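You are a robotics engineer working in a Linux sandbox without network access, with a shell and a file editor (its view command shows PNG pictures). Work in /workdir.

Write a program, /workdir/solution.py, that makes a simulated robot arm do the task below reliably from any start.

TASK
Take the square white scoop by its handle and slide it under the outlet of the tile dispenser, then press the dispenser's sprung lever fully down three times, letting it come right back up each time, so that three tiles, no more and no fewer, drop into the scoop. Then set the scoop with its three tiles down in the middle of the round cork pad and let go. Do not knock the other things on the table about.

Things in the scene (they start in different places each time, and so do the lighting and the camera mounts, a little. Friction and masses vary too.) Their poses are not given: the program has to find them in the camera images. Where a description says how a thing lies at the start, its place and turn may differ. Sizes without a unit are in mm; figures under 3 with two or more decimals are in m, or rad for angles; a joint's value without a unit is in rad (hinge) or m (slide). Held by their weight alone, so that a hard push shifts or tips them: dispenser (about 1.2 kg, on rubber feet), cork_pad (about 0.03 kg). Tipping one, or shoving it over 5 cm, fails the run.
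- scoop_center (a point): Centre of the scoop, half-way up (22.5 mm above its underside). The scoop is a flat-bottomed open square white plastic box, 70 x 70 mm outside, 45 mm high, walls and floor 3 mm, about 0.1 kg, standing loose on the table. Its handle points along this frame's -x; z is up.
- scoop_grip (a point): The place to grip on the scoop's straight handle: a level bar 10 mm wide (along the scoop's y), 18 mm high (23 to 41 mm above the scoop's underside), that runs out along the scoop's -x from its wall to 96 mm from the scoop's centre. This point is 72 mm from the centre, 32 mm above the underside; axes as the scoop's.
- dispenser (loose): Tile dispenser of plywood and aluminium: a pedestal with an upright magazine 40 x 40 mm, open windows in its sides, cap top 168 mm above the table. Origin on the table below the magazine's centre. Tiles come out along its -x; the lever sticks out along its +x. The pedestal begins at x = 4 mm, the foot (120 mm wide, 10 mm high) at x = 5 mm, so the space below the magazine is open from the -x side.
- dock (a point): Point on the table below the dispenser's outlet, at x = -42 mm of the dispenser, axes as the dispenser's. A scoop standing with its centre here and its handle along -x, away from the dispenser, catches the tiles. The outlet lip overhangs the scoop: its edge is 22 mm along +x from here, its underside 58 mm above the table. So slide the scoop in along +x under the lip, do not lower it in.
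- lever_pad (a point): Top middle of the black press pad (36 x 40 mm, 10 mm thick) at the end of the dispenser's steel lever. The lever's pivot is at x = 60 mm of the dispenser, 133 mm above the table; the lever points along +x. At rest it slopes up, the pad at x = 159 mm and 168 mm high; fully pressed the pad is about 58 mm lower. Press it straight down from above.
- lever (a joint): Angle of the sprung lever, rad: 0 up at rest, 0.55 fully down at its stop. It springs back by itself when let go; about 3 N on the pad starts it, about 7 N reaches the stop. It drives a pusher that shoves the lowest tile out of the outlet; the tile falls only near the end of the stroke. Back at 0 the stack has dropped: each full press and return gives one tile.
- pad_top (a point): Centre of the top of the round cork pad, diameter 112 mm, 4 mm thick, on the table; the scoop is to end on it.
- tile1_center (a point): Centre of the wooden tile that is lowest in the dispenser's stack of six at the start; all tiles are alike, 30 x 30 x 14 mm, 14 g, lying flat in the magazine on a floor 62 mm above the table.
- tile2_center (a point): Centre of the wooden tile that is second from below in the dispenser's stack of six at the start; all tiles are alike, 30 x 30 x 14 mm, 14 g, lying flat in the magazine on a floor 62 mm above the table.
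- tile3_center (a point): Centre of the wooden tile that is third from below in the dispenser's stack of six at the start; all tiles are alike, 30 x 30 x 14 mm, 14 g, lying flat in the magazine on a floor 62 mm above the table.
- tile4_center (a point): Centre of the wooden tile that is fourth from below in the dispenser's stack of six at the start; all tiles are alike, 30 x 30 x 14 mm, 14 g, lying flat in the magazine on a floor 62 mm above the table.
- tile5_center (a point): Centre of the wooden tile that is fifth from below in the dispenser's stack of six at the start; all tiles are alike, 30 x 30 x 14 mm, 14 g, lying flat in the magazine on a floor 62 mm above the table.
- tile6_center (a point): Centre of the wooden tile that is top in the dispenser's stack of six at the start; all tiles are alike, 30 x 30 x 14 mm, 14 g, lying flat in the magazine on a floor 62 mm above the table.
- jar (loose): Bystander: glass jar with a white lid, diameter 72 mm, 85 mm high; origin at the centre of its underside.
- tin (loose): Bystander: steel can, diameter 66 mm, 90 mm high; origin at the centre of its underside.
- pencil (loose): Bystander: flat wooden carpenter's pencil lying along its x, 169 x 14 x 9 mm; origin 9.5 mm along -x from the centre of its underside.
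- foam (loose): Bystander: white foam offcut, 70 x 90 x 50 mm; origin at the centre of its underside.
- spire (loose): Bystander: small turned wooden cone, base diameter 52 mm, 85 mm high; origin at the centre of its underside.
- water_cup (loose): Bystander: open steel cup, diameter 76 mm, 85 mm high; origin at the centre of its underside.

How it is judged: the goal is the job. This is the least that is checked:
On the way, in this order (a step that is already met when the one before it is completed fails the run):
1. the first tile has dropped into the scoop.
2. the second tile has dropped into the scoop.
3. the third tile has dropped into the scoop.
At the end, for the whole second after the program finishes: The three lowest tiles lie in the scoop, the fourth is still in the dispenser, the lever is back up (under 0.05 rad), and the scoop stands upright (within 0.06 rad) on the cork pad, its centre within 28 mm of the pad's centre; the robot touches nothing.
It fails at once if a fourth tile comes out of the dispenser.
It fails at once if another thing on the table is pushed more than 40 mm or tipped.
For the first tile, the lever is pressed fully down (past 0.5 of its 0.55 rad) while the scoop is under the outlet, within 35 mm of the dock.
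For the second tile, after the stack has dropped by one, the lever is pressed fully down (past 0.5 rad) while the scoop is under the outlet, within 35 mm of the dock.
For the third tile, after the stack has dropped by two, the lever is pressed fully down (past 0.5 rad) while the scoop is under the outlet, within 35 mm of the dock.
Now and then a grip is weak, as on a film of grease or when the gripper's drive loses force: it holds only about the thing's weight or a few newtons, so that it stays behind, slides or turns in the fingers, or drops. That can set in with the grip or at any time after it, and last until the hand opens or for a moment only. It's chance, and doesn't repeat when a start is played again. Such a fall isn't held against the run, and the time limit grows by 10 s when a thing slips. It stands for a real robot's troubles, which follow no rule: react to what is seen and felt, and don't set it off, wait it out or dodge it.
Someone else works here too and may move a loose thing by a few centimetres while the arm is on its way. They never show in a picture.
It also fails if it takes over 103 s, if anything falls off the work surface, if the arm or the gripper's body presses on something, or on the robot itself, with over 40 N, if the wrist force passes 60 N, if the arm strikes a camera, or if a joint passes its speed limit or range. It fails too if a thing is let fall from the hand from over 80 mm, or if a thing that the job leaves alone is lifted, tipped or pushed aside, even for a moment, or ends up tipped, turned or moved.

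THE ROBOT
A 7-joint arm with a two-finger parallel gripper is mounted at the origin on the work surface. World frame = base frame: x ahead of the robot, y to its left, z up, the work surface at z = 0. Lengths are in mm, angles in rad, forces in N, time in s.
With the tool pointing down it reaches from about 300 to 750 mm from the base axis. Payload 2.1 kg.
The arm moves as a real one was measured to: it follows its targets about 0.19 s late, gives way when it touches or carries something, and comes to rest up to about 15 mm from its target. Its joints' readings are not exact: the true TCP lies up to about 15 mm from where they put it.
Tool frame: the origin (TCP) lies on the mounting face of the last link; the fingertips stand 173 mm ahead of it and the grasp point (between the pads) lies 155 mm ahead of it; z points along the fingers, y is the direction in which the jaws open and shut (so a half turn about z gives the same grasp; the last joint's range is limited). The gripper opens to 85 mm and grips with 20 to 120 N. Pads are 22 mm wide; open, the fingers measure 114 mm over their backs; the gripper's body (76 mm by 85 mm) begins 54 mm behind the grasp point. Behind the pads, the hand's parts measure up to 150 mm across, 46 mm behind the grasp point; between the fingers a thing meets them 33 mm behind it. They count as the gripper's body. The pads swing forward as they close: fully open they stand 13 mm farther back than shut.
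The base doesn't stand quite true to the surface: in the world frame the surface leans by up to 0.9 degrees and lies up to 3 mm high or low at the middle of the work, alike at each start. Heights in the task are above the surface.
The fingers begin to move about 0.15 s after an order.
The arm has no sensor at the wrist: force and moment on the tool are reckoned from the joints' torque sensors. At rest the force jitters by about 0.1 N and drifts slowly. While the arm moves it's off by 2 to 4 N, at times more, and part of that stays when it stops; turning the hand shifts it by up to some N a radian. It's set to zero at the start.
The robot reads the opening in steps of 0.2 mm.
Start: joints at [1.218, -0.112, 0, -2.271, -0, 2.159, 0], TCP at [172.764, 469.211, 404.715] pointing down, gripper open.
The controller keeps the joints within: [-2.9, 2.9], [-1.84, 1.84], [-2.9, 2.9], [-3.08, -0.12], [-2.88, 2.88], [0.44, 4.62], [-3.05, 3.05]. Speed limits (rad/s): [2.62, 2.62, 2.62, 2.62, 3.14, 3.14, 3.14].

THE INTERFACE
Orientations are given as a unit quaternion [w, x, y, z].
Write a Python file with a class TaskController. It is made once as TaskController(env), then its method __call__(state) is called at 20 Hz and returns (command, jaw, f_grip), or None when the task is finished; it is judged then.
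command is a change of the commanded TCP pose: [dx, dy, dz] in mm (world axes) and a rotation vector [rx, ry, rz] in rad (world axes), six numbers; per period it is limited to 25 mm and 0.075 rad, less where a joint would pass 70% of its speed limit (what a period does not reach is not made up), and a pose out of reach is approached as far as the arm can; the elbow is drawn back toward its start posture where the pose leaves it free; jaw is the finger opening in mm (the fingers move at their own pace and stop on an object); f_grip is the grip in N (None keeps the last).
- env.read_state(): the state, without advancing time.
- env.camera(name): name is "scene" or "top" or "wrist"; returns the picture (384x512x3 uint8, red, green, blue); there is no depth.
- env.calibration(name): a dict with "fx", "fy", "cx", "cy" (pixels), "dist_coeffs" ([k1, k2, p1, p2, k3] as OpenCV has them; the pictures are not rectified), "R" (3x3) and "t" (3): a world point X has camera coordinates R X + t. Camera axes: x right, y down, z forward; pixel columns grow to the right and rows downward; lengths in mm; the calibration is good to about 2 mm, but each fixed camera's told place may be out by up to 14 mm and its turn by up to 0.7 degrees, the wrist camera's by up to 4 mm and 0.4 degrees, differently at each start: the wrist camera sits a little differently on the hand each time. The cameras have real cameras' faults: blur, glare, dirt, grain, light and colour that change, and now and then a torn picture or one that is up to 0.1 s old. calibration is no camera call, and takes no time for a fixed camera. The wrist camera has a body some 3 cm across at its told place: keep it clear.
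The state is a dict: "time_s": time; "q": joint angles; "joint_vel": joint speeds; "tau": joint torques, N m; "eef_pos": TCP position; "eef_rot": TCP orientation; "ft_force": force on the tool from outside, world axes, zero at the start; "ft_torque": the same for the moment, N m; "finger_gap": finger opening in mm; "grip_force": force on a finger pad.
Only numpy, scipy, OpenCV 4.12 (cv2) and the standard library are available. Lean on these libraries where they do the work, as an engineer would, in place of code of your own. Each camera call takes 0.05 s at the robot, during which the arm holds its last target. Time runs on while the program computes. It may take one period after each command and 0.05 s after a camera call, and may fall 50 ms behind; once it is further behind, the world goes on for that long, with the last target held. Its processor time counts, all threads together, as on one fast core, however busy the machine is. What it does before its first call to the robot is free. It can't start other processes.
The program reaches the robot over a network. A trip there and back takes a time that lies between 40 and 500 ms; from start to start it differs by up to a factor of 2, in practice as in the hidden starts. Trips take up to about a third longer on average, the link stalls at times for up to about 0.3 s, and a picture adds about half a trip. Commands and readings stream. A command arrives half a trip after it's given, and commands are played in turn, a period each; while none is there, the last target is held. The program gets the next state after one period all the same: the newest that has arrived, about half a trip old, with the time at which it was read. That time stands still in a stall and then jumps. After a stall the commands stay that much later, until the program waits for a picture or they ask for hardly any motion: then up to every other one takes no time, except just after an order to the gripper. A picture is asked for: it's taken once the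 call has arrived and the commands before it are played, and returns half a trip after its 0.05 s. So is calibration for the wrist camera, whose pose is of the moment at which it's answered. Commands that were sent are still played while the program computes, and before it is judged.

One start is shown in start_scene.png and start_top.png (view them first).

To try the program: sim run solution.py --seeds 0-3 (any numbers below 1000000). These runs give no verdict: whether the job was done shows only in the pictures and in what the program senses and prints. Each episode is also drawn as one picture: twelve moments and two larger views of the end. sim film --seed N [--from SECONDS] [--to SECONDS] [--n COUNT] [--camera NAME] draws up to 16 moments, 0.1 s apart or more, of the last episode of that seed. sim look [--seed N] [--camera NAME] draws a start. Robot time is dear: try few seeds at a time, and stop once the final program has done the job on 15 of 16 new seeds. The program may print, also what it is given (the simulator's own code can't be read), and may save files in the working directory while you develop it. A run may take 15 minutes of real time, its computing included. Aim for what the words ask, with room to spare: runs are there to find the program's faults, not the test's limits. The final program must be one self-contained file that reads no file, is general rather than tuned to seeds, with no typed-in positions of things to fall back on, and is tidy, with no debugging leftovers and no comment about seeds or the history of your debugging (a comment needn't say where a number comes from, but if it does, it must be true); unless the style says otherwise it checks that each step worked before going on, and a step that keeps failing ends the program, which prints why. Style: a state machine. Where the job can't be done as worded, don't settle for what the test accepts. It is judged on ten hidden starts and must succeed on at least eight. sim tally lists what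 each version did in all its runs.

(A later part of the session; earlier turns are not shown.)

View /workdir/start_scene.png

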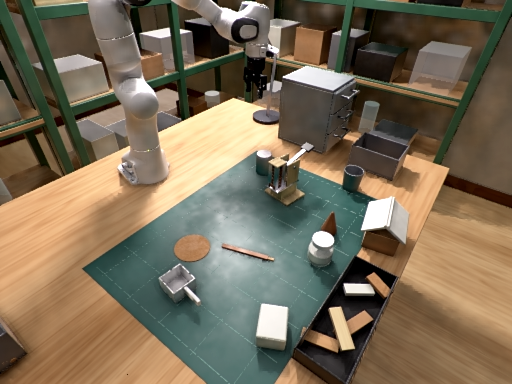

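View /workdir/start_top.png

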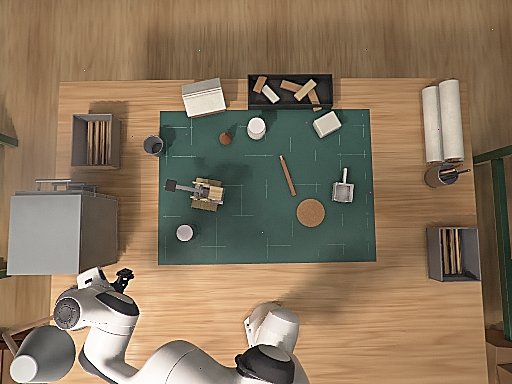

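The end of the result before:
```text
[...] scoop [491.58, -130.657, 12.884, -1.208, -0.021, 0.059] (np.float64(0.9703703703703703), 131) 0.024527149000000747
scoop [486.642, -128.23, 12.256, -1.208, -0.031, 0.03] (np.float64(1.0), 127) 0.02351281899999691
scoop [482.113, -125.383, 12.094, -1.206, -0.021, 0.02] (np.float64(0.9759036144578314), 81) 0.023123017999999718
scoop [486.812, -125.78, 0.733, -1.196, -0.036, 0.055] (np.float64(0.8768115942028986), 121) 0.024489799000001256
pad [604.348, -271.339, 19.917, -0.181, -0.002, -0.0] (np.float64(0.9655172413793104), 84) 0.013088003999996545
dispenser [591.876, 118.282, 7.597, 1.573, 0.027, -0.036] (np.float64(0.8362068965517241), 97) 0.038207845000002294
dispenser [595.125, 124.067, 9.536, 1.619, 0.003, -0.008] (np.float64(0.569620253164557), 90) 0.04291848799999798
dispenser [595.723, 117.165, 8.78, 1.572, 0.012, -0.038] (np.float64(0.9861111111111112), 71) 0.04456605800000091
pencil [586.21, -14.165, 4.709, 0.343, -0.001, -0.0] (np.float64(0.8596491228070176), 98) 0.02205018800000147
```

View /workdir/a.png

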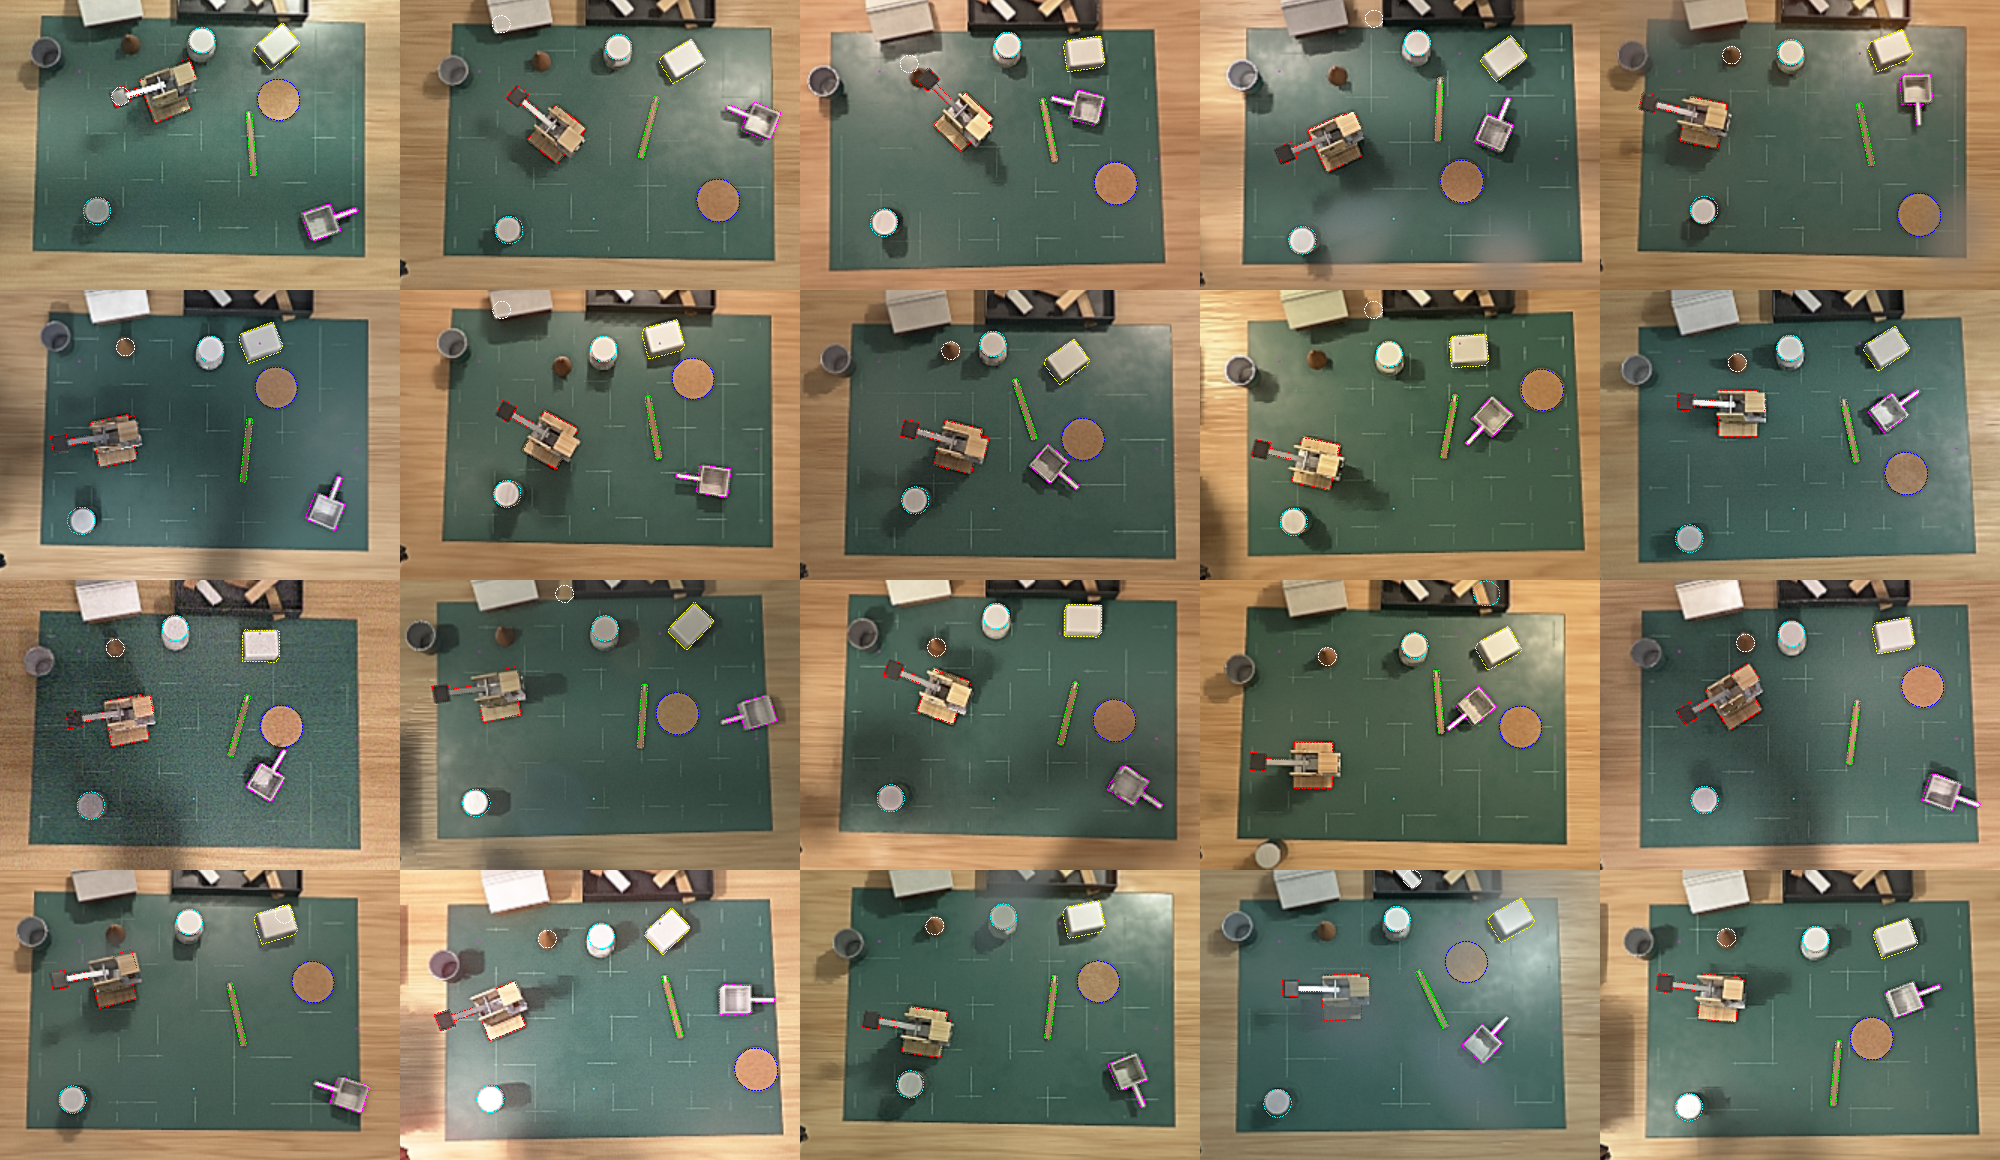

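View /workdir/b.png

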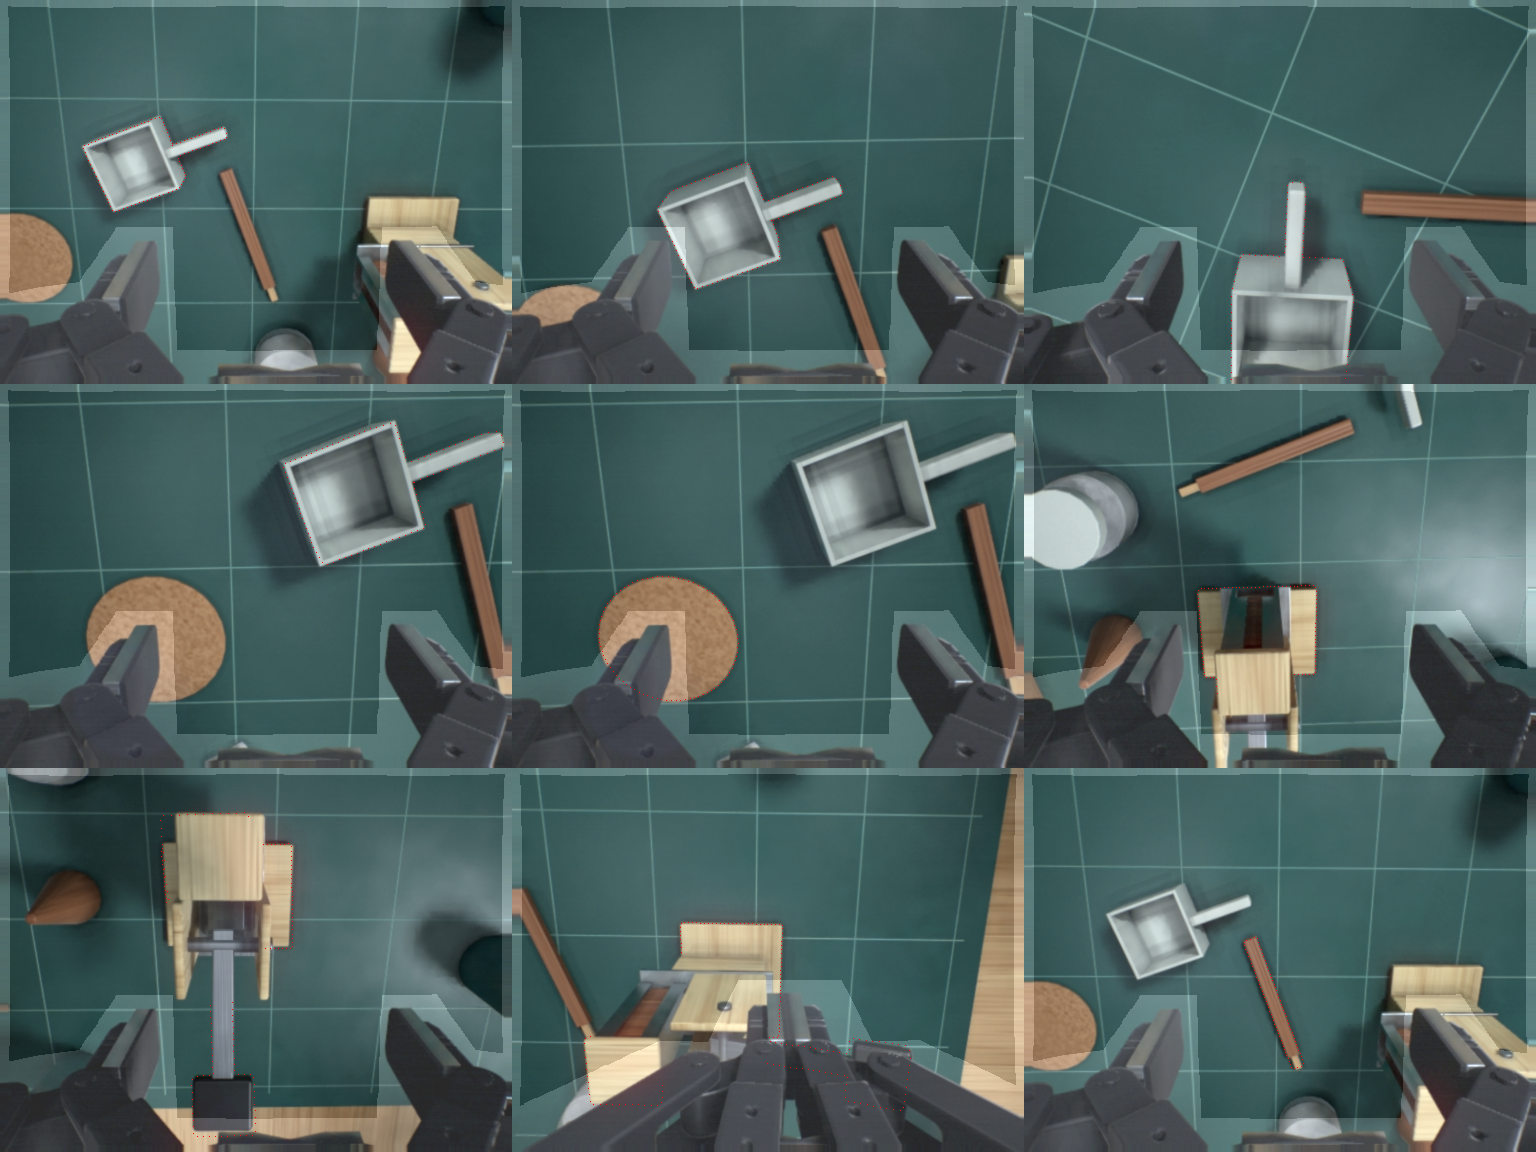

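```bash
cd /workdir; python3 - <<'E'
s=open('p1.py').read()
def rep(a,b):
    global s
    assert a in s,a
    s=s.replace(a,b)
a=s.index('    def locate(');b=s.index('def finger_mask')
s=s[:a]+'''    def locate(self, model, guess, radius, turn, spread):
        """Find the model within radius and turn of a guess."""
        def best(T, radius, changes):
            steps = np.arange(-radius, radius + 1, 3.0)
            scores, poses = self.search(model, apply(inv(T), self.eye),
                                        [T @ pose(0, 0, *change) for change in changes],
                                        np.array(list(product(steps, steps, [0.0]))), blur=3.0)
            return poses[np.argmax(scores)]

        turns = np.linspace(-turn, turn, 2 * int(np.ceil(turn / 0.07)) + 1)
        T = best(guess, radius, product([0], turns))
        if spread == LEANING:
            T = best(T, 12, product((-10, 0, 10), *[(-0.035, 0, 0.035)] * 3))
        return self.refine(model, T, spread)


'''+s[b:]
rep("reaches=(9, 6, 4, 3, 2)","reaches=(12, 8, 5, 3, 2)")
rep('''    """Points on the green mat at which the top picture shows something else."""''','''    """Points where something stands on the green mat, and those with mostly mat around them."""''')
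rep("        return np.zeros((0, 3))\n","        return [], []\n")
rep('''    return grid[inside & (cv2.morphologyEx(other, cv2.MORPH_CLOSE, np.ones((11, 11))) > 0)]
''','''    occupied = inside & (cv2.morphologyEx(other, cv2.MORPH_CLOSE, np.ones((11, 11))) > 0)
    return grid[occupied], grid[occupied & (cv2.blur(mat.astype(float), (23, 23)) > 0.55)]
''')
rep("    spots = occupied_spots(top)\n","    spots, lone = occupied_spots(top)\n")
rep('''        nonlocal spots
        found[name] = candidate
        spots = spots[norm(spots - apply(candidate[1], (middle, 0, 0)), axis=1) > radius]
''','''        nonlocal spots, lone
        found[name] = candidate
        centre = apply(candidate[1], (middle, 0, 0))
        spots, lone = (s[norm(s - centre, axis=1) > radius] for s in (spots, lone))
''')
rep('''    claim("spire", candidates(top, spots, SPIRE)[0], 26)
''','''    if len(lone):
        claim("spire", candidates(top, lone, SPIRE)[0], 26)
''')
rep('''"scoop")) < 0.3:''','''"scoop")) < 0.25:''');rep("score >= 0.3}","score >= 0.25}")
open('p1.py','w').write(s)
E
cat > p2.py <<'E'


def tile_picture(view, scoop):
    """The inside of the scoop at 1 mm a pixel: its brightness, and where it shows tiles."""
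    steps = np.arange(-29, 30.0)
    grid = np.stack(np.meshgrid(steps, steps, [25.0], indexing="ij"), -1)[:, :, 0]
    red, _, blue = cv2.split(view.sample(cv2.GaussianBlur(view.rgb, (0, 0), 1.0),
                                         view.project(apply(scoop, grid))))
    return np.log(red + 10), (red - blue) / (red + blue + 10) > 0.2


# ---------------------------------------------------------------------------------- planning

GRIP = pose(-72, 0, 39)         # hand frame on the handle, high enough to clear the pencil
CARRY_SPEED, CARRY_TURN = 200, 1.2
WRIST_RANGE = 2.93
# Circles (x, y, radius) that cover the scoop's box, then its handle and the fingers on it.
FOOTPRINT = np.array([(17, 17, 26), (17, -17, 26), (-17, 17, 26), (-17, -17, 26),
                      (-50, 0, 12), (-80, 8, 20), (-80, -8, 20)])


def mid_heading(x, y):
    """The hand's heading at (x, y) that puts the last joint in the middle of its range."""
    return np.arctan2(y, x) + np.pi


def unwound(T):
    """coords(T), with the heading on the turn that the last joint can reach."""
    c = coords(T)
    low = mid_heading(*c[:2]) - np.pi
    c[3] = low + (c[3] - low) % (2 * np.pi)
    return c


def clearance(points, things):
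    """Distance in plan from points, given as complex numbers, to the nearest (model, pose)."""
    nearest = np.full(points.shape, 1e3)
    for model, T in things:
        local = (points - complex(*T[:2, 3])) * np.exp(-1j * np.arctan2(T[1, 0], T[0, 0]))
        for part in model:
            if isinstance(part, Disc):
                gap = np.abs(local) - part.radius
            else:
                gap = np.maximum(np.abs(local.real - part.frame[0, 3]) - part.half[0],
                                 np.abs(local.imag) - part.half[1])
            nearest = np.minimum(nearest, gap)
    return nearest


def plan_carry(start, end, tall, flat, free_turn):
    """A smooth path of (x, y, heading) for the scoop, and whether it clears the tall things."""
    u = np.linspace(0, 1, 30)[:, None, None]

    def paths(v):
        last = end[:, None] + np.outer((0, 0, free_turn), v[6])
        return (1 - u) * start[:, None] + u * last + 3 * u * (1 - u) * ((1 - u) * v[:3] + u * v[3:6])

    def circles(path):
        x, y, heading = np.moveaxis(path, 1, 0)[..., None]
        return x + 1j * y + np.exp(1j * heading) * (FOOTPRINT[:, :2] @ (1, 1j))

    def cost(v):
        path = paths(v)
        centres, step = circles(path), np.diff(path, axis=0)
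        seconds = np.hypot(norm(step[:, :2], axis=1) / CARRY_SPEED, step[:, 2] / CARRY_TURN)
        near = np.maximum(35 + FOOTPRINT[:, 2] - clearance(centres, tall), 0).max(2)
        over = np.clip(50 - clearance(centres[..., :4], flat).min(2), 0, 30)
        hand = centres[..., -2:].mean(2)
        beyond = np.maximum(np.abs(np.abs(hand) - 520) - 180, 0)
        wound = np.maximum(np.abs(path[:, 2] - np.angle(hand) - np.pi) - WRIST_RANGE + 0.2, 0)
        risk = (near / 6) ** 2 + over / 6 + (beyond / 10) ** 2 + (wound / 0.05) ** 2
        return (seconds * (1 + (risk[1:] + risk[:-1]) / 2)).sum(0)

    bounds = [(-450, 450), (-450, 450), (-2, 2)] * 2 + [(-1, 1)]
    best = differential_evolution(cost, bounds, x0=np.zeros(7), popsize=12, maxiter=45, rng=0,
                                  polish=False, vectorized=True, updating="deferred")
    path = paths(best.x[:, None])
    room = (clearance(circles(path), tall) - FOOTPRINT[:, 2]).min((1, 2))
    return path[:, :, 0], room.min() > min(12, room[0] - 3, room[-1] - 3)


# --------------------------------------------------------------------------------------- arm

PERIOD = 0.05
# The hand frame lies at the grasp point, z up and x towards the wrist camera. The tool leans
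# back in it, which keeps the camera clear of the magazine and the held scoop in its view.
TOOL_IN_HAND = pose(pitch=np.pi - 0.2) @ pose(z=-155)
FINGER_HEEL = apply(TOOL_IN_HAND, (11, 0, 173))     # lowest edge of the shut fingertips
MM_PER_UNIT = np.array([1, 1, 1, 150, 150, 150])    # weighs turns against shifts
MAX_STEP = (24.5, 0.074)


class Arm:
    """Moves the hand along a reference and trims out the arm's sag; motions are generators."""

    def __init__(self, env):
        self.env = env
        self.state = env.read_state()
        self.tilt_error = np.zeros(3)       # in axes that turn with the arm about its base
        self.sent = self.hand
        self.goal = unwound(self.sent)
        self.recent = deque([self.sent] * 15, maxlen=15)
        self.bias = np.zeros(6)
        self.trimming = True
        self.jaw = 85.0
        self.wrist_lens = env.calibration("wrist")
        self.camera_in_hand = inv(self.hand) @ self._camera_pose(self.wrist_lens)

    @staticmethod
    def _camera_pose(calibration):
        return inv(np.vstack([np.c_[calibration["R"], calibration["t"]], (0, 0, 0, 1)]))

    def _levelling(self, T):
        return np.r_[0, 0, 0, pose(yaw=np.arctan2(T[1, 3], T[0, 3]))[:3, :3] @ self.tilt_error]

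    @property
    def hand(self):
        tool = pose(*self.state["eef_pos"])
        tool[:3, :3] = Rotation.from_quat(self.state["eef_rot"], scalar_first=True).as_matrix()
        T = tool @ inv(TOOL_IN_HAND)
        return nudged(T, self._levelling(T))

    @property
    def force(self):
        return np.array(self.state["ft_force"])

    def level(self, T):
        """Correct the hand's tilt reading so that the seen pose T stands upright, and return it."""
        in_hand = inv(self.hand) @ T
        azimuth = np.arctan2(self.goal[1], self.goal[0])
        self.tilt_error += pose(yaw=-azimuth)[:3, :3] @ np.cross(T[:3, 2], (0, 0, 1))
        return self.hand @ in_hand

    def command(self, fresh):
        """The step to send in this period; fresh tells whether the state is a new reading."""
        reference = pose(*self.goal)
        self.recent.append(reference)
        if self.trimming and fresh:
            # The arm runs late, so its error is taken from the nearest point of the recent path.
            hand = self.hand
            errors = np.array([difference(self.recent[k], hand) for k in range(0, 13, 2)])
            errors = np.linspace(errors[:-1], errors[1:], 20).reshape(-1, 6) * MM_PER_UNIT
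            error = errors[np.argmin(norm(errors, axis=1))]
            self.bias += 0.09 * np.clip(error, -5, 5) / MM_PER_UNIT
            self.bias = np.clip(self.bias, -20 / MM_PER_UNIT, 20 / MM_PER_UNIT)
        step = difference(nudged(reference, self.bias - self._levelling(reference)), self.sent)
        step /= max(1, *(norm(step.reshape(2, 3), axis=1) / MAX_STEP))
        self.sent = nudged(self.sent, step)
        return step

    def wait(self, seconds):
        for _ in range(round(seconds / PERIOD)):
            yield

    def follow(self, waypoints, speed, turn=1.35, ramp=7, stop=None):
        """Run through coords waypoints with rounded corners; False if stop() ended it early."""
        points = np.vstack([self.goal, waypoints])
        middle = mid_heading(points[:, 0], points[:, 1])
        points[:, 3] = np.clip(points[:, 3], middle - WRIST_RANGE, middle + WRIST_RANGE)
        legs = np.diff(points, axis=0)
        times = np.r_[0, np.cumsum(np.hypot(norm(legs[:, :3], axis=1) / speed,
                                            norm(legs[:, 3:], axis=1) / turn) + 1e-6)]
        for tick in range(1, int(np.ceil(times[-1] / PERIOD)) + ramp):
            window = (tick - np.arange(ramp)) * PERIOD
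            self.goal = np.array([np.interp(window, times, column).mean() for column in points.T])
            yield
            if stop is not None and stop():
                return False
        return True

    def move(self, *targets, speed=380, **options):
        return self.follow([unwound(T) for T in targets], speed, **options)

    def shift(self, *targets, speed, ramp=4, stop=None):
        """Like move(), for nearby targets: the wrist is never wound the long way round."""
        points = np.array([coords(T) for T in targets])
        points[:, 3] = np.unwrap(np.r_[self.goal[3], points[:, 3]])[1:]
        return self.follow(points, speed, ramp=ramp, stop=stop)

    def rise(self, height, speed=200):
        return self.follow([self.goal + (0, 0, height, 0, 0, 0)], speed, ramp=4)

    def settle(self, tolerance=np.inf, timeout=1.6, stop=None):
        """Wait until the arm is still and within tolerance of its goal; False if stop() fired."""
        for tick in range(round(timeout / PERIOD)):
            yield
            if stop is not None and stop():
                return False
            error = norm(self.hand[:3, 3] - self.goal[:3])
            still = np.abs(self.state["joint_vel"]).max() < 0.04
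            if tick >= 5 and still and error < tolerance:
                break
        return True

    def pushed(self, limit):
        """A stop condition: the force has changed by more than limit from what it is now."""
        before = self.force
        return lambda: norm(self.force - before) > limit

    def over(self, point, heading):
        """The hand pose that puts the wrist camera at a point."""
        return pose(*point, heading) @ pose(*-self.camera_in_hand[:3, 3])

    def wrist_view(self):
        image = self.env.camera("wrist")
        self.state = self.env.read_state()
        return View(image, self.wrist_lens, self.hand @ self.camera_in_hand,
                    finger_mask(self.state["finger_gap"], image.shape))

    def top_view(self):
        calibration = self.env.calibration("top")
        return View(self.env.camera("top"), calibration, self._camera_pose(calibration))


# ----------------------------------------------------------------------------- state machine

TILES_WANTED = 3
GRIP_FORCE = 100
JAW_AROUND_HANDLE = 46
CARRY_HEIGHT, SLIDE_HEIGHT, HOP_HEIGHT = 22, 4, 115     # of the scoop's underside
TRAVEL_HEIGHT = 220                                     # of the hand, clear of the dispenser
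BEFORE_DOCK, AT_LIP = pose(-76), pose(-65)
PRESS_X = 156
MAX_SETBACKS = 4


class Failure(Exception):
    """The job cannot go on; the message says why."""


def trusted(fit, support=0.6, points=30):
    return fit.support >= support and fit.points >= points


def press_height(angle):
    """Height of the hand above the table when the fingers hold the lever at an angle."""
    pad = LEVER_PIVOT @ pose(pitch=angle) @ inv(LEVER_PIVOT) @ LEVER_PAD
    return pad[2, 3] + (PRESS_X - pad[0, 3]) * pad[2, 0] / pad[0, 0] - FINGER_HEEL[2]


class TaskController:
    """Each state is a generator that yields once a period and returns the next state."""

    def __init__(self, env):
        self.arm = Arm(env)
        self.layout = {}            # poses as the top camera sees them
        self.offsets = {}           # from those to what the wrist camera first measured
        self.dispenser = self.pad = self.scoop = None
        self.grip = GRIP            # the hand in the frame of the held scoop
        self.contents = None        # tile_picture() before the press that is still to be checked
        self.tiles = 0
        self.setbacks = Counter()
        self.machine = self.run()

    def __call__(self, state):
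        fresh = state["time_s"] > self.arm.state["time_s"]
        self.arm.state = state
        try:
            next(self.machine)
        except StopIteration:
            return None
        return self.arm.command(fresh), self.arm.jaw, GRIP_FORCE

    def run(self):
        state = self.survey
        try:
            while state is not None:
                self.report(state.__name__)
                state = yield from state()
            self.report(f"done: the scoop stands on the pad with {self.tiles} tiles")
        except Failure as failure:
            self.report(f"giving up: {failure}")

    def report(self, text):
        print(f"{self.arm.state['time_s']:5.1f} s  {text}")

    def setback(self, reason):
        self.setbacks[reason] += 1
        if self.setbacks[reason] > MAX_SETBACKS:
            raise Failure(f"{reason}, {self.setbacks[reason]} times")
        self.report(f"  {reason}")

    def expected(self, name):
        """A pose from the top camera, corrected by what is known of that camera's error."""
        offset = np.median(list(self.offsets.values()), 0) if self.offsets else np.zeros(3)
        return pose(*offset) @ self.layout[name]

    def register(self, name, T):
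        self.offsets.setdefault(name, T[:3, 3] - self.layout[name][:3, 3])
        return T

    def look_from(self, *route):
        yield from self.arm.move(*route)
        yield from self.arm.settle()
        return self.arm.wrist_view()

    def check_grip(self):
        """Measure the scoop in the hand: the view, or None if the scoop is not held level."""
        arm = self.arm
        for _ in range(2):
            view = arm.wrist_view()
            fit = view.locate(SCOOP, arm.hand @ inv(self.grip), 9, 0, IN_HAND)
            x, _, z, _, pitch, _ = coords(inv(GRIP) @ inv(fit.pose) @ arm.hand)
            if (trusted(fit, 0.5, 18) and 7 < arm.state["finger_gap"] < 13
                    and abs(x) < 12 and abs(z) < 9 and abs(pitch) < 0.09):
                self.scoop, self.grip = fit.pose, inv(fit.pose) @ arm.hand
                return view
        self.setback("the scoop slipped in the fingers")
        return None

    # ---- states

    def survey(self):
        """Find the rough layout in the top picture."""
        yield
        self.layout = find_layout(self.arm.top_view())
        if self.layout is None:
            self.setback("the top camera does not show the dispenser, the scoop and the pad")
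            return self.survey
        return self.find_dispenser

    def find_dispenser(self):
        """Measure the dispenser from above; as it stands upright, it also levels the hand."""
        guess = self.expected("dispenser") if self.dispenser is None else self.dispenser
        view = yield from self.look_from(self.arm.over(apply(guess, (120, 0, 440)), coords(guess)[3]))
        fit = view.locate(DISPENSER, guess, 78, 0.28, LEANING)
        if not trusted(fit, points=70):
            self.setback("the dispenser is not seen clearly")
            self.dispenser = pose(*coords(fit.pose)[:4]) if trusted(fit, 0.35) else None
            return self.find_dispenser
        self.dispenser = self.register("dispenser", self.arm.level(fit.pose))
        return self.find_pad

    def find_pad(self):
        guess = self.expected("pad")
        heading = (self.arm.goal[3] + unwound(self.expected("scoop") @ GRIP)[3]) / 2
        view = yield from self.look_from(self.arm.over(guess[:3, 3] + (0, 0, 360), heading))
        fit = view.locate(CORK_PAD, guess, 72, 0, STANDING)
        if not trusted(fit, 0.5):
            self.setback("the cork pad is not seen clearly")
            return self.find_pad
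        self.pad = self.register("pad", fit.pose)
        self.scoop = self.expected("scoop")
        return self.find_scoop

    def find_scoop(self):
        spot = apply(self.scoop, (-15, 0, 310))
        view = yield from self.look_from(self.arm.over(spot, coords(self.scoop)[3]))
        fit = view.locate(SCOOP, self.scoop, 66, 0.7, STANDING)
        if not trusted(fit, points=60):
            fit = view.locate(SCOOP, self.scoop, 120, np.pi, STANDING)
        if not trusted(fit, points=60):
            self.setback("the scoop is not seen clearly")
            return self.find_scoop
        self.scoop = self.register("scoop", fit.pose)
        return self.grasp

    def grasp(self):
        """Look once more from just above the handle, then close on it."""
        arm = self.arm
        arm.jaw = JAW_AROUND_HANDLE
        yield from arm.shift(pose(z=48) @ self.scoop @ GRIP, speed=250, ramp=6)
        yield from arm.settle(4)
        fit = arm.wrist_view().locate(SCOOP, self.scoop, 12, 0.07, STANDING)
        if not trusted(fit, 0.55, 25) or distance(fit.pose, self.scoop) > 10:
            self.setback("the scoop is not where it was")
            return self.back_off
        self.scoop, self.grip = fit.pose, GRIP
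        blocked = arm.pushed(14)
        if not ((yield from arm.shift(self.scoop @ GRIP, speed=80, stop=blocked))
                and (yield from arm.settle(2.5, stop=blocked))):
            self.setback("the fingers met something on the way to the handle")
            return self.back_off
        arm.trimming, arm.jaw = False, 0.0
        for _ in range(40):
            yield
            if arm.state["finger_gap"] < 13 and arm.state["grip_force"] > GRIP_FORCE / 2:
                break
        if not 7 < arm.state["finger_gap"] < 13:
            self.setback("the fingers missed the handle")
            return self.release
        return self.lift

    def near_dock(self):
        x, y, _ = apply(inv(self.dispenser), self.scoop[:3, 3])
        return x > -66 and abs(y) < 70

    def lift(self):
        """Raise the scoop to carrying height, sliding it out first if it is under the lip."""
        arm = self.arm
        arm.trimming = True
        if self.near_dock():
            depth = (inv(self.dispenser @ AT_LIP) @ self.scoop)[0, 3] + 3
            outside = pose(*-depth * self.dispenser[:3, 0]) @ self.scoop
            route = [pose(z=SLIDE_HEIGHT) @ self.scoop, pose(z=SLIDE_HEIGHT) @ outside,
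                     pose(z=CARRY_HEIGHT) @ outside @ pose(-4)]
        else:
            route = [pose(z=CARRY_HEIGHT) @ self.scoop]
        yield from arm.shift(*[T @ self.grip for T in route], speed=60)
        yield from arm.settle(4)
        return self.carry if self.check_grip() else self.put_back

    def carry(self):
        """Carry the scoop low to the front of the dock or, once it is filled, over the pad."""
        arm = self.arm
        filled = self.tiles == TILES_WANTED
        target = self.pad if filled else self.dispenser @ BEFORE_DOCK
        start = coords(pose(*arm.goal) @ inv(self.grip))
        start[3] = np.unwrap([arm.goal[3], start[3]])[1]
        end = np.r_[target[:2, 3], start[3] if filled else unwound(target @ GRIP)[3]]
        others = {"foam": FOAM, "first lid": LID, "second lid": LID, "spire": SPIRE}
        tall = [(model, self.expected(name)) for name, model in others.items() if name in self.layout]
        flat = [(PENCIL, self.expected("pencil"))] if "pencil" in self.layout else []
        path, free = plan_carry(start[[0, 1, 3]], end, tall + [(DISPENSER[:4], self.dispenser)],
                                flat, free_turn=1.5 if filled else 0.0)
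        heights = np.linspace(start[2], target[2, 3] + CARRY_HEIGHT, len(path))
        if not free:
            path = np.vstack([path[0], path, path[-1]])
            heights = np.r_[heights[0], heights + HOP_HEIGHT - CARRY_HEIGHT, heights[-1]]
        route = np.array([coords(pose(x, y, z, heading) @ self.grip)
                          for (x, y, heading), z in zip(path, heights)])
        route[:, 3] = np.unwrap(np.r_[arm.goal[3], route[:, 3]])[1:]
        yield from arm.follow(route, CARRY_SPEED, CARRY_TURN, stop=lambda: arm.state["finger_gap"] < 7)
        yield from arm.settle(4)
        return self.place if filled else self.dock

    def dock(self):
        """Lower the scoop in front of the lip and slide it in under the outlet."""
        arm = self.arm
        if not self.check_grip():
            return self.put_back
        low = self.dispenser @ pose(z=SLIDE_HEIGHT)
        yield from arm.shift(pose(z=10) @ low @ AT_LIP @ self.grip, low @ AT_LIP @ self.grip, speed=60)
        yield from arm.settle(2.5)
        blocked = arm.pushed(12)
        if not ((yield from arm.shift(low @ DOCK @ self.grip, speed=40, stop=blocked))
                and (yield from arm.settle(2, stop=blocked))):
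            self.setback("the scoop met something on the way into the dock")
            yield from arm.shift(low @ AT_LIP @ self.grip, speed=60)
        yield from self.lower_onto(self.dispenser[2, 3])
        return self.release

    def place(self):
        """Centre the scoop over the pad and lower it."""
        arm = self.arm
        view = self.check_grip()
        if not view:
            return self.put_back
        target = pose(*self.pad[:3, 3] + (0, 0, 7), coords(self.scoop)[3])
        yield from arm.shift(target @ self.grip, speed=60)
        yield from self.lower_onto(self.pad[2, 3])
        return self.release

    def put_back(self):
        """After a slip, lower the hand until the scoop stands level again."""
        yield from self.lower_onto(self.dispenser[2, 3] + 2)
        return self.release

    def lower_onto(self, height):
        arm = self.arm
        x, y, _, heading = coords(pose(*arm.goal) @ inv(self.grip))[:4]
        self.scoop = pose(x, y, height, heading)
        arm.trimming = False
        weight = arm.force[2]
        yield from arm.shift(pose(z=-3) @ self.scoop @ self.grip, speed=30,
                             stop=lambda: arm.force[2] > weight + 6)
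        yield from arm.wait(0.15)

    def release(self):
        arm = self.arm
        arm.jaw = JAW_AROUND_HANDLE
        for _ in range(40):
            yield
            if arm.state["finger_gap"] > 20:
                return self.back_off
        raise Failure("the fingers do not open")

    def back_off(self):
        """Rise from the handle and go to see how the scoop stands."""
        yield from self.arm.rise(70)
        self.arm.trimming = True
        if self.tiles == TILES_WANTED:
            return self.inspect_pad if distance(self.scoop, self.pad) < 60 else self.find_scoop
        return self.inspect_dock if self.near_dock() else self.find_scoop

    def inspect_dock(self):
        """Check that the scoop is under the outlet and that the last press added a tile."""
        arm = self.arm
        spot = apply(self.dispenser, (-55, 0, TRAVEL_HEIGHT + arm.camera_in_hand[2, 3]))
        view = yield from self.look_from(arm.over(spot, coords(self.dispenser)[3]))
        fit = view.locate(DISPENSER, self.dispenser, 45, 0.14, STANDING)
        seen = fit.pose if trusted(fit, 0.5, 20) else self.dispenser
        view.hide([DISPENSER[1], *DISPENSER[4:6]], seen)
        fit = view.locate(SCOOP, self.scoop, 45, 0.35, STANDING)
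        if not trusted(fit, 0.55):
            self.setback("the scoop is not seen at the dock")
            return self.inspect_dock
        self.scoop = fit.pose
        contents = tile_picture(view, self.scoop)
        if self.contents is not None:
            self.tiles += 1
        self.contents = None
        if self.tiles == TILES_WANTED:
            return self.grasp
        if distance(self.scoop, seen @ DOCK) > 10:
            self.setback("the scoop is not under the outlet")
            self.dispenser = seen
            return self.grasp
        self.contents = contents
        return self.sight_lever

    def sight_lever(self):
        """Measure the lever from close by, which also shows that it is right up."""
        arm = self.arm
        arm.jaw = 0.0
        view = yield from self.look_from(self.dispenser @ pose(95, 0, TRAVEL_HEIGHT + 10))
        fit = view.locate(DISPENSER, self.dispenser, 45, 0.14, STANDING)
        if not trusted(fit):
            self.setback("the lever is not seen at rest")
            return self.sight_lever
        self.dispenser = fit.pose
        return self.press

    def press(self):
        """Press the lever down to its stop and let it come back."""
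        arm = self.arm

        def at(height):
            return self.dispenser @ pose(PRESS_X - FINGER_HEEL[0], 0, height)

        top, bottom = press_height(0), press_height(LEVER_TRAVEL)
        yield from arm.shift(at(top + 28), at(top + 12), speed=200, ramp=5)
        yield from arm.settle(3)
        arm.trimming = False
        free = arm.force[2]
        yield from arm.shift(at(bottom + 10), speed=50, stop=lambda: arm.force[2] > free + 14)
        yield from arm.shift(at(bottom - 20), speed=12, ramp=1, stop=lambda: (
            arm.force[2] > free + 14 or (inv(self.dispenser) @ arm.hand)[2, 3] < bottom - 5))
        yield from arm.shift(at(top), speed=100)
        yield from arm.shift(at(TRAVEL_HEIGHT), speed=200)
        arm.trimming = True
        return self.inspect_dock

    def inspect_pad(self):
        """Check that the scoop stands in the middle of the pad."""
        spot = apply(self.scoop, (-10, 0, 330))
        view = yield from self.look_from(self.arm.over(spot, coords(self.scoop)[3]))
        scoop = view.locate(SCOOP, self.scoop, 45, 0.35, STANDING)
        view.hide(SCOOP, scoop.pose)
        pad = view.locate(CORK_PAD, self.pad, 60, 0, ON_TABLE)
        if not (trusted(scoop, 0.5) and trusted(pad, 0.4, 15)):
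            self.setback("the scoop and the pad are not seen together")
            return self.inspect_pad
        self.scoop, self.pad = scoop.pose, pad.pose
        if distance(self.scoop, self.pad) > 12:
            self.setback("the scoop is off the middle of the pad")
            return self.grasp
        return None
E
cat > tail.py <<'E'


import pickle as _pk, time as _tm, os as _os
_D=dict(log=[],views=[],ev=[])
_vi=View.__init__
def _init(s,image,c,cam,hidden=None):
    _vi(s,image,c,cam,hidden); s._d=dict(im=image,c=c,cam=cam,gap=None if hidden is None else _C.arm.state['finger_gap'],fits=[],t=_C.arm.state['time_s'],st=_C._s,hand=_C.arm.hand); _D['views'].append(s._d)
View.__init__=_init
_lo=View.locate
def _loc(s,model,guess,*a):
    f=_lo(s,model,guess,*a); n=[k for k,v in globals().items() if v is model]
    s._d['fits'].append((n[0] if n else '?',guess,a,tuple(f))); return f
View.locate=_loc
_T=TaskController
class TaskController(_T):
    _s=''
    def __init__(s,env):
        global _C; _C=s; super().__init__(env)
    def report(s,t):
        if t[0]!=' ' and ':' not in t: s._s=t
        else: super().report(t)
        _D['ev'].append((s.arm.state['time_s'],t))
    def __call__(s,st):
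        try: r=super().__call__(st)
        except Exception:
            import traceback; print(traceback.format_exc()); r=None
        _D['log'].append((st,s._s,s.arm.goal.copy(),s.arm.bias.copy(),s.dispenser))
        if not hasattr(s,'_f'): s._f='d/r%d.pkl'%int(_tm.time()*1000%1e9); print(s._f)
        if r is None or len(_D['log'])%200==0: _pk.dump(_D,open(s._f,'wb'))
        return r
E
cat > go.sh <<'E'
#!/bin/bash
cd /workdir; cat solution.py tail.py > dev.py; sim run dev.py --seeds $1 | tee last.txt
python3 - <<'P'
import re,os
for s,f in re.findall(r'seed (\d+):.*?(d/r\d+\.pkl)',open('last.txt').read(),re.S):
    if os.path.exists(f): os.replace(f,f'd/s{s}.pkl')
P
E
cat > show.py <<'E'
import sys,pickle,solution as S
from solution import *
np.set_printoptions(suppress=True,linewidth=200)
def mk(d): return View(d['im'],d['c'],d['cam'],None if d['gap'] is None else finger_mask(d['gap'],d['im'].shape))
if __name__=='__main__':
    D=pickle.load(open(f'd/s{sys.argv[1]}.pkl','rb')); out=[]
    t0,t1=map(float,sys.argv[2:4]) if len(sys.argv)>2 else (0,999)
    print(' | '.join('%.1f %s'%e for e in D['ev']))
    for d in D['views']:
        if not t0<=d['t']<=t1: continue
        v=mk(d); o=v.rgb[...,::-1].astype(np.uint8).copy()
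        for n,g,a,(T,su,pt) in d['fits']:
            print('%.1f'%d['t'],d['st'],n,np.round(coords(T)[:3],1),np.round(coords(T)[3:],3),'%.2f'%su,pt,*(['grip',np.round(coords(inv(T)@d['hand']),3)] if a[-1]==IN_HAND else []))
            if n!='?':
              for u in v.project(apply(T,silhouette(getattr(S,n),apply(inv(T),v.eye),5)[0])): cv2.circle(o,tuple(np.round(u).astype(int).tolist()),1,(0,0,255),-1)
        cv2.putText(o,'%.1f %s'%(d['t'],d['st']),(5,375),0,.7,(0,255,255),2); out.append(cv2.resize(o,(384,288),interpolation=cv2.INTER_AREA))
    out+=[out[0]*0]*(-len(out)%5)
    cv2.imwrite('a.png',np.vstack([np.hstack(out[i:i+5]) for i in range(0,len(out),5)]))
E
cat > tr.py <<'E'
from show import *
D=pickle.load(open(f'd/s{sys.argv[1]}.pkl','rb'))
for st,s,g,b,T in D['log'][::int(sys.argv[4])]:
    if float(sys.argv[2])<=st['time_s']<=float(sys.argv[3]):
        p=st['eef_pos']+Rotation.from_quat(st['eef_rot'],scalar_first=True).apply([0,0,155])
        print('%.2f'%st['time_s'],s,np.round(apply(inv(T),g[:3]),1),np.round(apply(inv(T),p),1),'b',np.round(b[:3],1),'F',np.round(st['ft_force'],1),'%.1f %.0f'%(st['finger_gap'],st['grip_force']))
E
chmod +x go.sh; cat p1.py p2.py > solution.py; time ./go.sh 1; python3 show.py 1
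```

View /workdir/a.png

```text
seed 1: stopped at 113.01 s: out of time (113.01 s, 1.29 s of it while the program computed)
  peaks (forces smoothed over 0.04 s; joint_speed as a share of its limit): {'wrist_N': 11.37, 'joint_speed': 0.42}
  printed:
    d/r215275270.pkl
     82.6 s    the scoop is off the middle of the pad
     97.2 s    the scoop is off the middle of the pad
    111.0 s    the scoop is off the middle of the pad
seed 1 drawn, picture: /workdir/pics/film_2_1.png
1 run
0.1 survey | 0.1 find_dispenser | 5.6 find_pad | 8.8 find_scoop | 11.5 grasp | 17.1 lift | 19.5 carry | 25.2 dock | 30.6 release | 31.1 back_off | 31.7 inspect_dock | 33.3 sight_lever | 35.1 press | 42.4 inspect_dock | 44.2 sight_lever | 46.3 press | 53.7 inspect_dock | 55.4 sight_lever | 57.6 press | 65.0 inspect_dock | 66.7 grasp | 72.5 lift | 75.3 carry | 78.9 place | 80.3 release | 80.7 back_off | 81.3 inspect_pad | 82.6   the scoop is off the middle of the pad | 82.6 grasp | 88.2 lift | 90.7 carry | 92.7 place | 94.1 release | 94.6 back_off | 95.1 inspect_pad | 97.2   the scoop is off the middle of the pad | 97.2 grasp | 102.8 lift | 105.2 carry | 107.3 place | 108.7 release
5.6 find_dispenser DISPENSER [587.5 111.9   7.7] [ 1.556  0.023 -0.036] 0.92 167
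8.8 find_pad CORK_PAD [ 603.4 -265.8   15.1] [-0.051 -0.    -0.   ] 1.00 117
11.5 find_scoop SCOOP [ 481.8 -111.5    9.5] [-1.204 -0.     0.   ] 0.98 128
14.0 grasp SCOOP [ 481.2 -112.3    6. ] [-1.203 -0.001 -0.   ] 0.87 115
19.5 lift SCOOP [ 482.6 -124.9   27.2] [-1.19   0.023 -0.003] 0.69 45 grip [-70.184  -2.466  36.943  -0.01   -0.025   0.   ]
25.6 dock SCOOP [576.4  66.   27.1] [ 1.562 -0.007 -0.002] 0.71 46 grip [-70.12   -2.894  36.746  -0.006  -0.028   0.001]
33.3 inspect_dock DISPENSER [577.5 120.4   7.3] [ 1.575 -0.001  0.001] 0.96 46
33.3 inspect_dock SCOOP [576.9  73.   10.2] [ 1.55 -0.   -0.  ] 0.97 102
35.1 sight_lever DISPENSER [580.1 121.7   4.3] [1.576 0.004 0.001] 0.85 117
44.2 inspect_dock DISPENSER [577.1 123.1   8.1] [ 1.577  0.004 -0.001] 0.96 49
44.2 inspect_dock SCOOP [576.9  75.4  10.6] [ 1.556 -0.    -0.   ] 1.00 81
46.3 sight_lever DISPENSER [579.7 120.7   4.3] [1.576 0.006 0.003] 0.81 106
55.4 inspect_dock DISPENSER [577.3 123.7   8.6] [1.584 0.006 0.003] 0.94 47
55.4 inspect_dock SCOOP [576.9  75.8  10.7] [ 1.553 -0.    -0.   ] 1.00 82
57.6 sight_lever DISPENSER [579.7 120.5   2.7] [1.576 0.009 0.004] 0.84 112
66.7 inspect_dock DISPENSER [577.3 123.4   8.6] [1.583 0.008 0.004] 0.94 47
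66.7 inspect_dock SCOOP [576.9  75.7  10.5] [ 1.553 -0.    -0.   ] 1.00 81
69.5 grasp SCOOP [578.3  72.9   7.7] [ 1.554 -0.    -0.001] 0.75 100
75.3 lift SCOOP [577.2  48.3  30.2] [ 1.546 -0.007 -0.001] 1.00 65 grip [-64.79   -2.81   38.908   0.01    0.005   0.001]
79.2 place SCOOP [ 605.5 -260.1   35.8] [ 1.543  0.003 -0.003] 1.00 65 grip [-64.852  -2.692  38.875   0.008   0.      0.001]
82.6 inspect_pad SCOOP [ 596.6 -255.2   18. ] [ 1.547 -0.    -0.   ] 0.98 129
82.6 inspect_pad CORK_PAD [ 593.  -269.1   15.1] [-0.07 -0.   -0.  ] 1.00 75
85.2 grasp SCOOP [ 596.7 -256.4   17.2] [ 1.554 -0.001 -0.002] 0.94 101
90.7 lift SCOOP [ 593.5 -263.7   32.8] [ 1.558  0.05  -0.003] 1.00 66 grip [-63.123  -2.77   40.406  -0.001  -0.054   0.001]
93.0 place SCOOP [ 594.2 -253.2   40.8] [ 1.547  0.006 -0.002] 1.00 66 grip [-63.13   -2.754  40.187  -0.001  -0.058   0.002]
97.2 inspect_pad SCOOP [ 586.5 -246.9   18.1] [ 1.548 -0.001 -0.   ] 0.95 126
97.2 inspect_pad CORK_PAD [ 593.4 -268.9   15.1] [-0.21 -0.   -0.  ] 1.00 73
99.8 grasp SCOOP [ 586.2 -246.8   17.3] [ 1.551 -0.001 -0.001] 0.83 88
105.2 lift SCOOP [ 584.3 -251.7   37.2] [ 1.546 -0.005 -0.003] 1.00 64 grip [-63.055  -2.664  39.829   0.008   0.001   0.001]
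107.6 place SCOOP [ 592.3 -262.4   36.2] [ 1.541  0.006 -0.004] 1.00 64 grip [-63.041  -2.707  39.13    0.009  -0.009   0.002]

real	1m54.269s
user	0m0.064s
sys	0m0.009s
```

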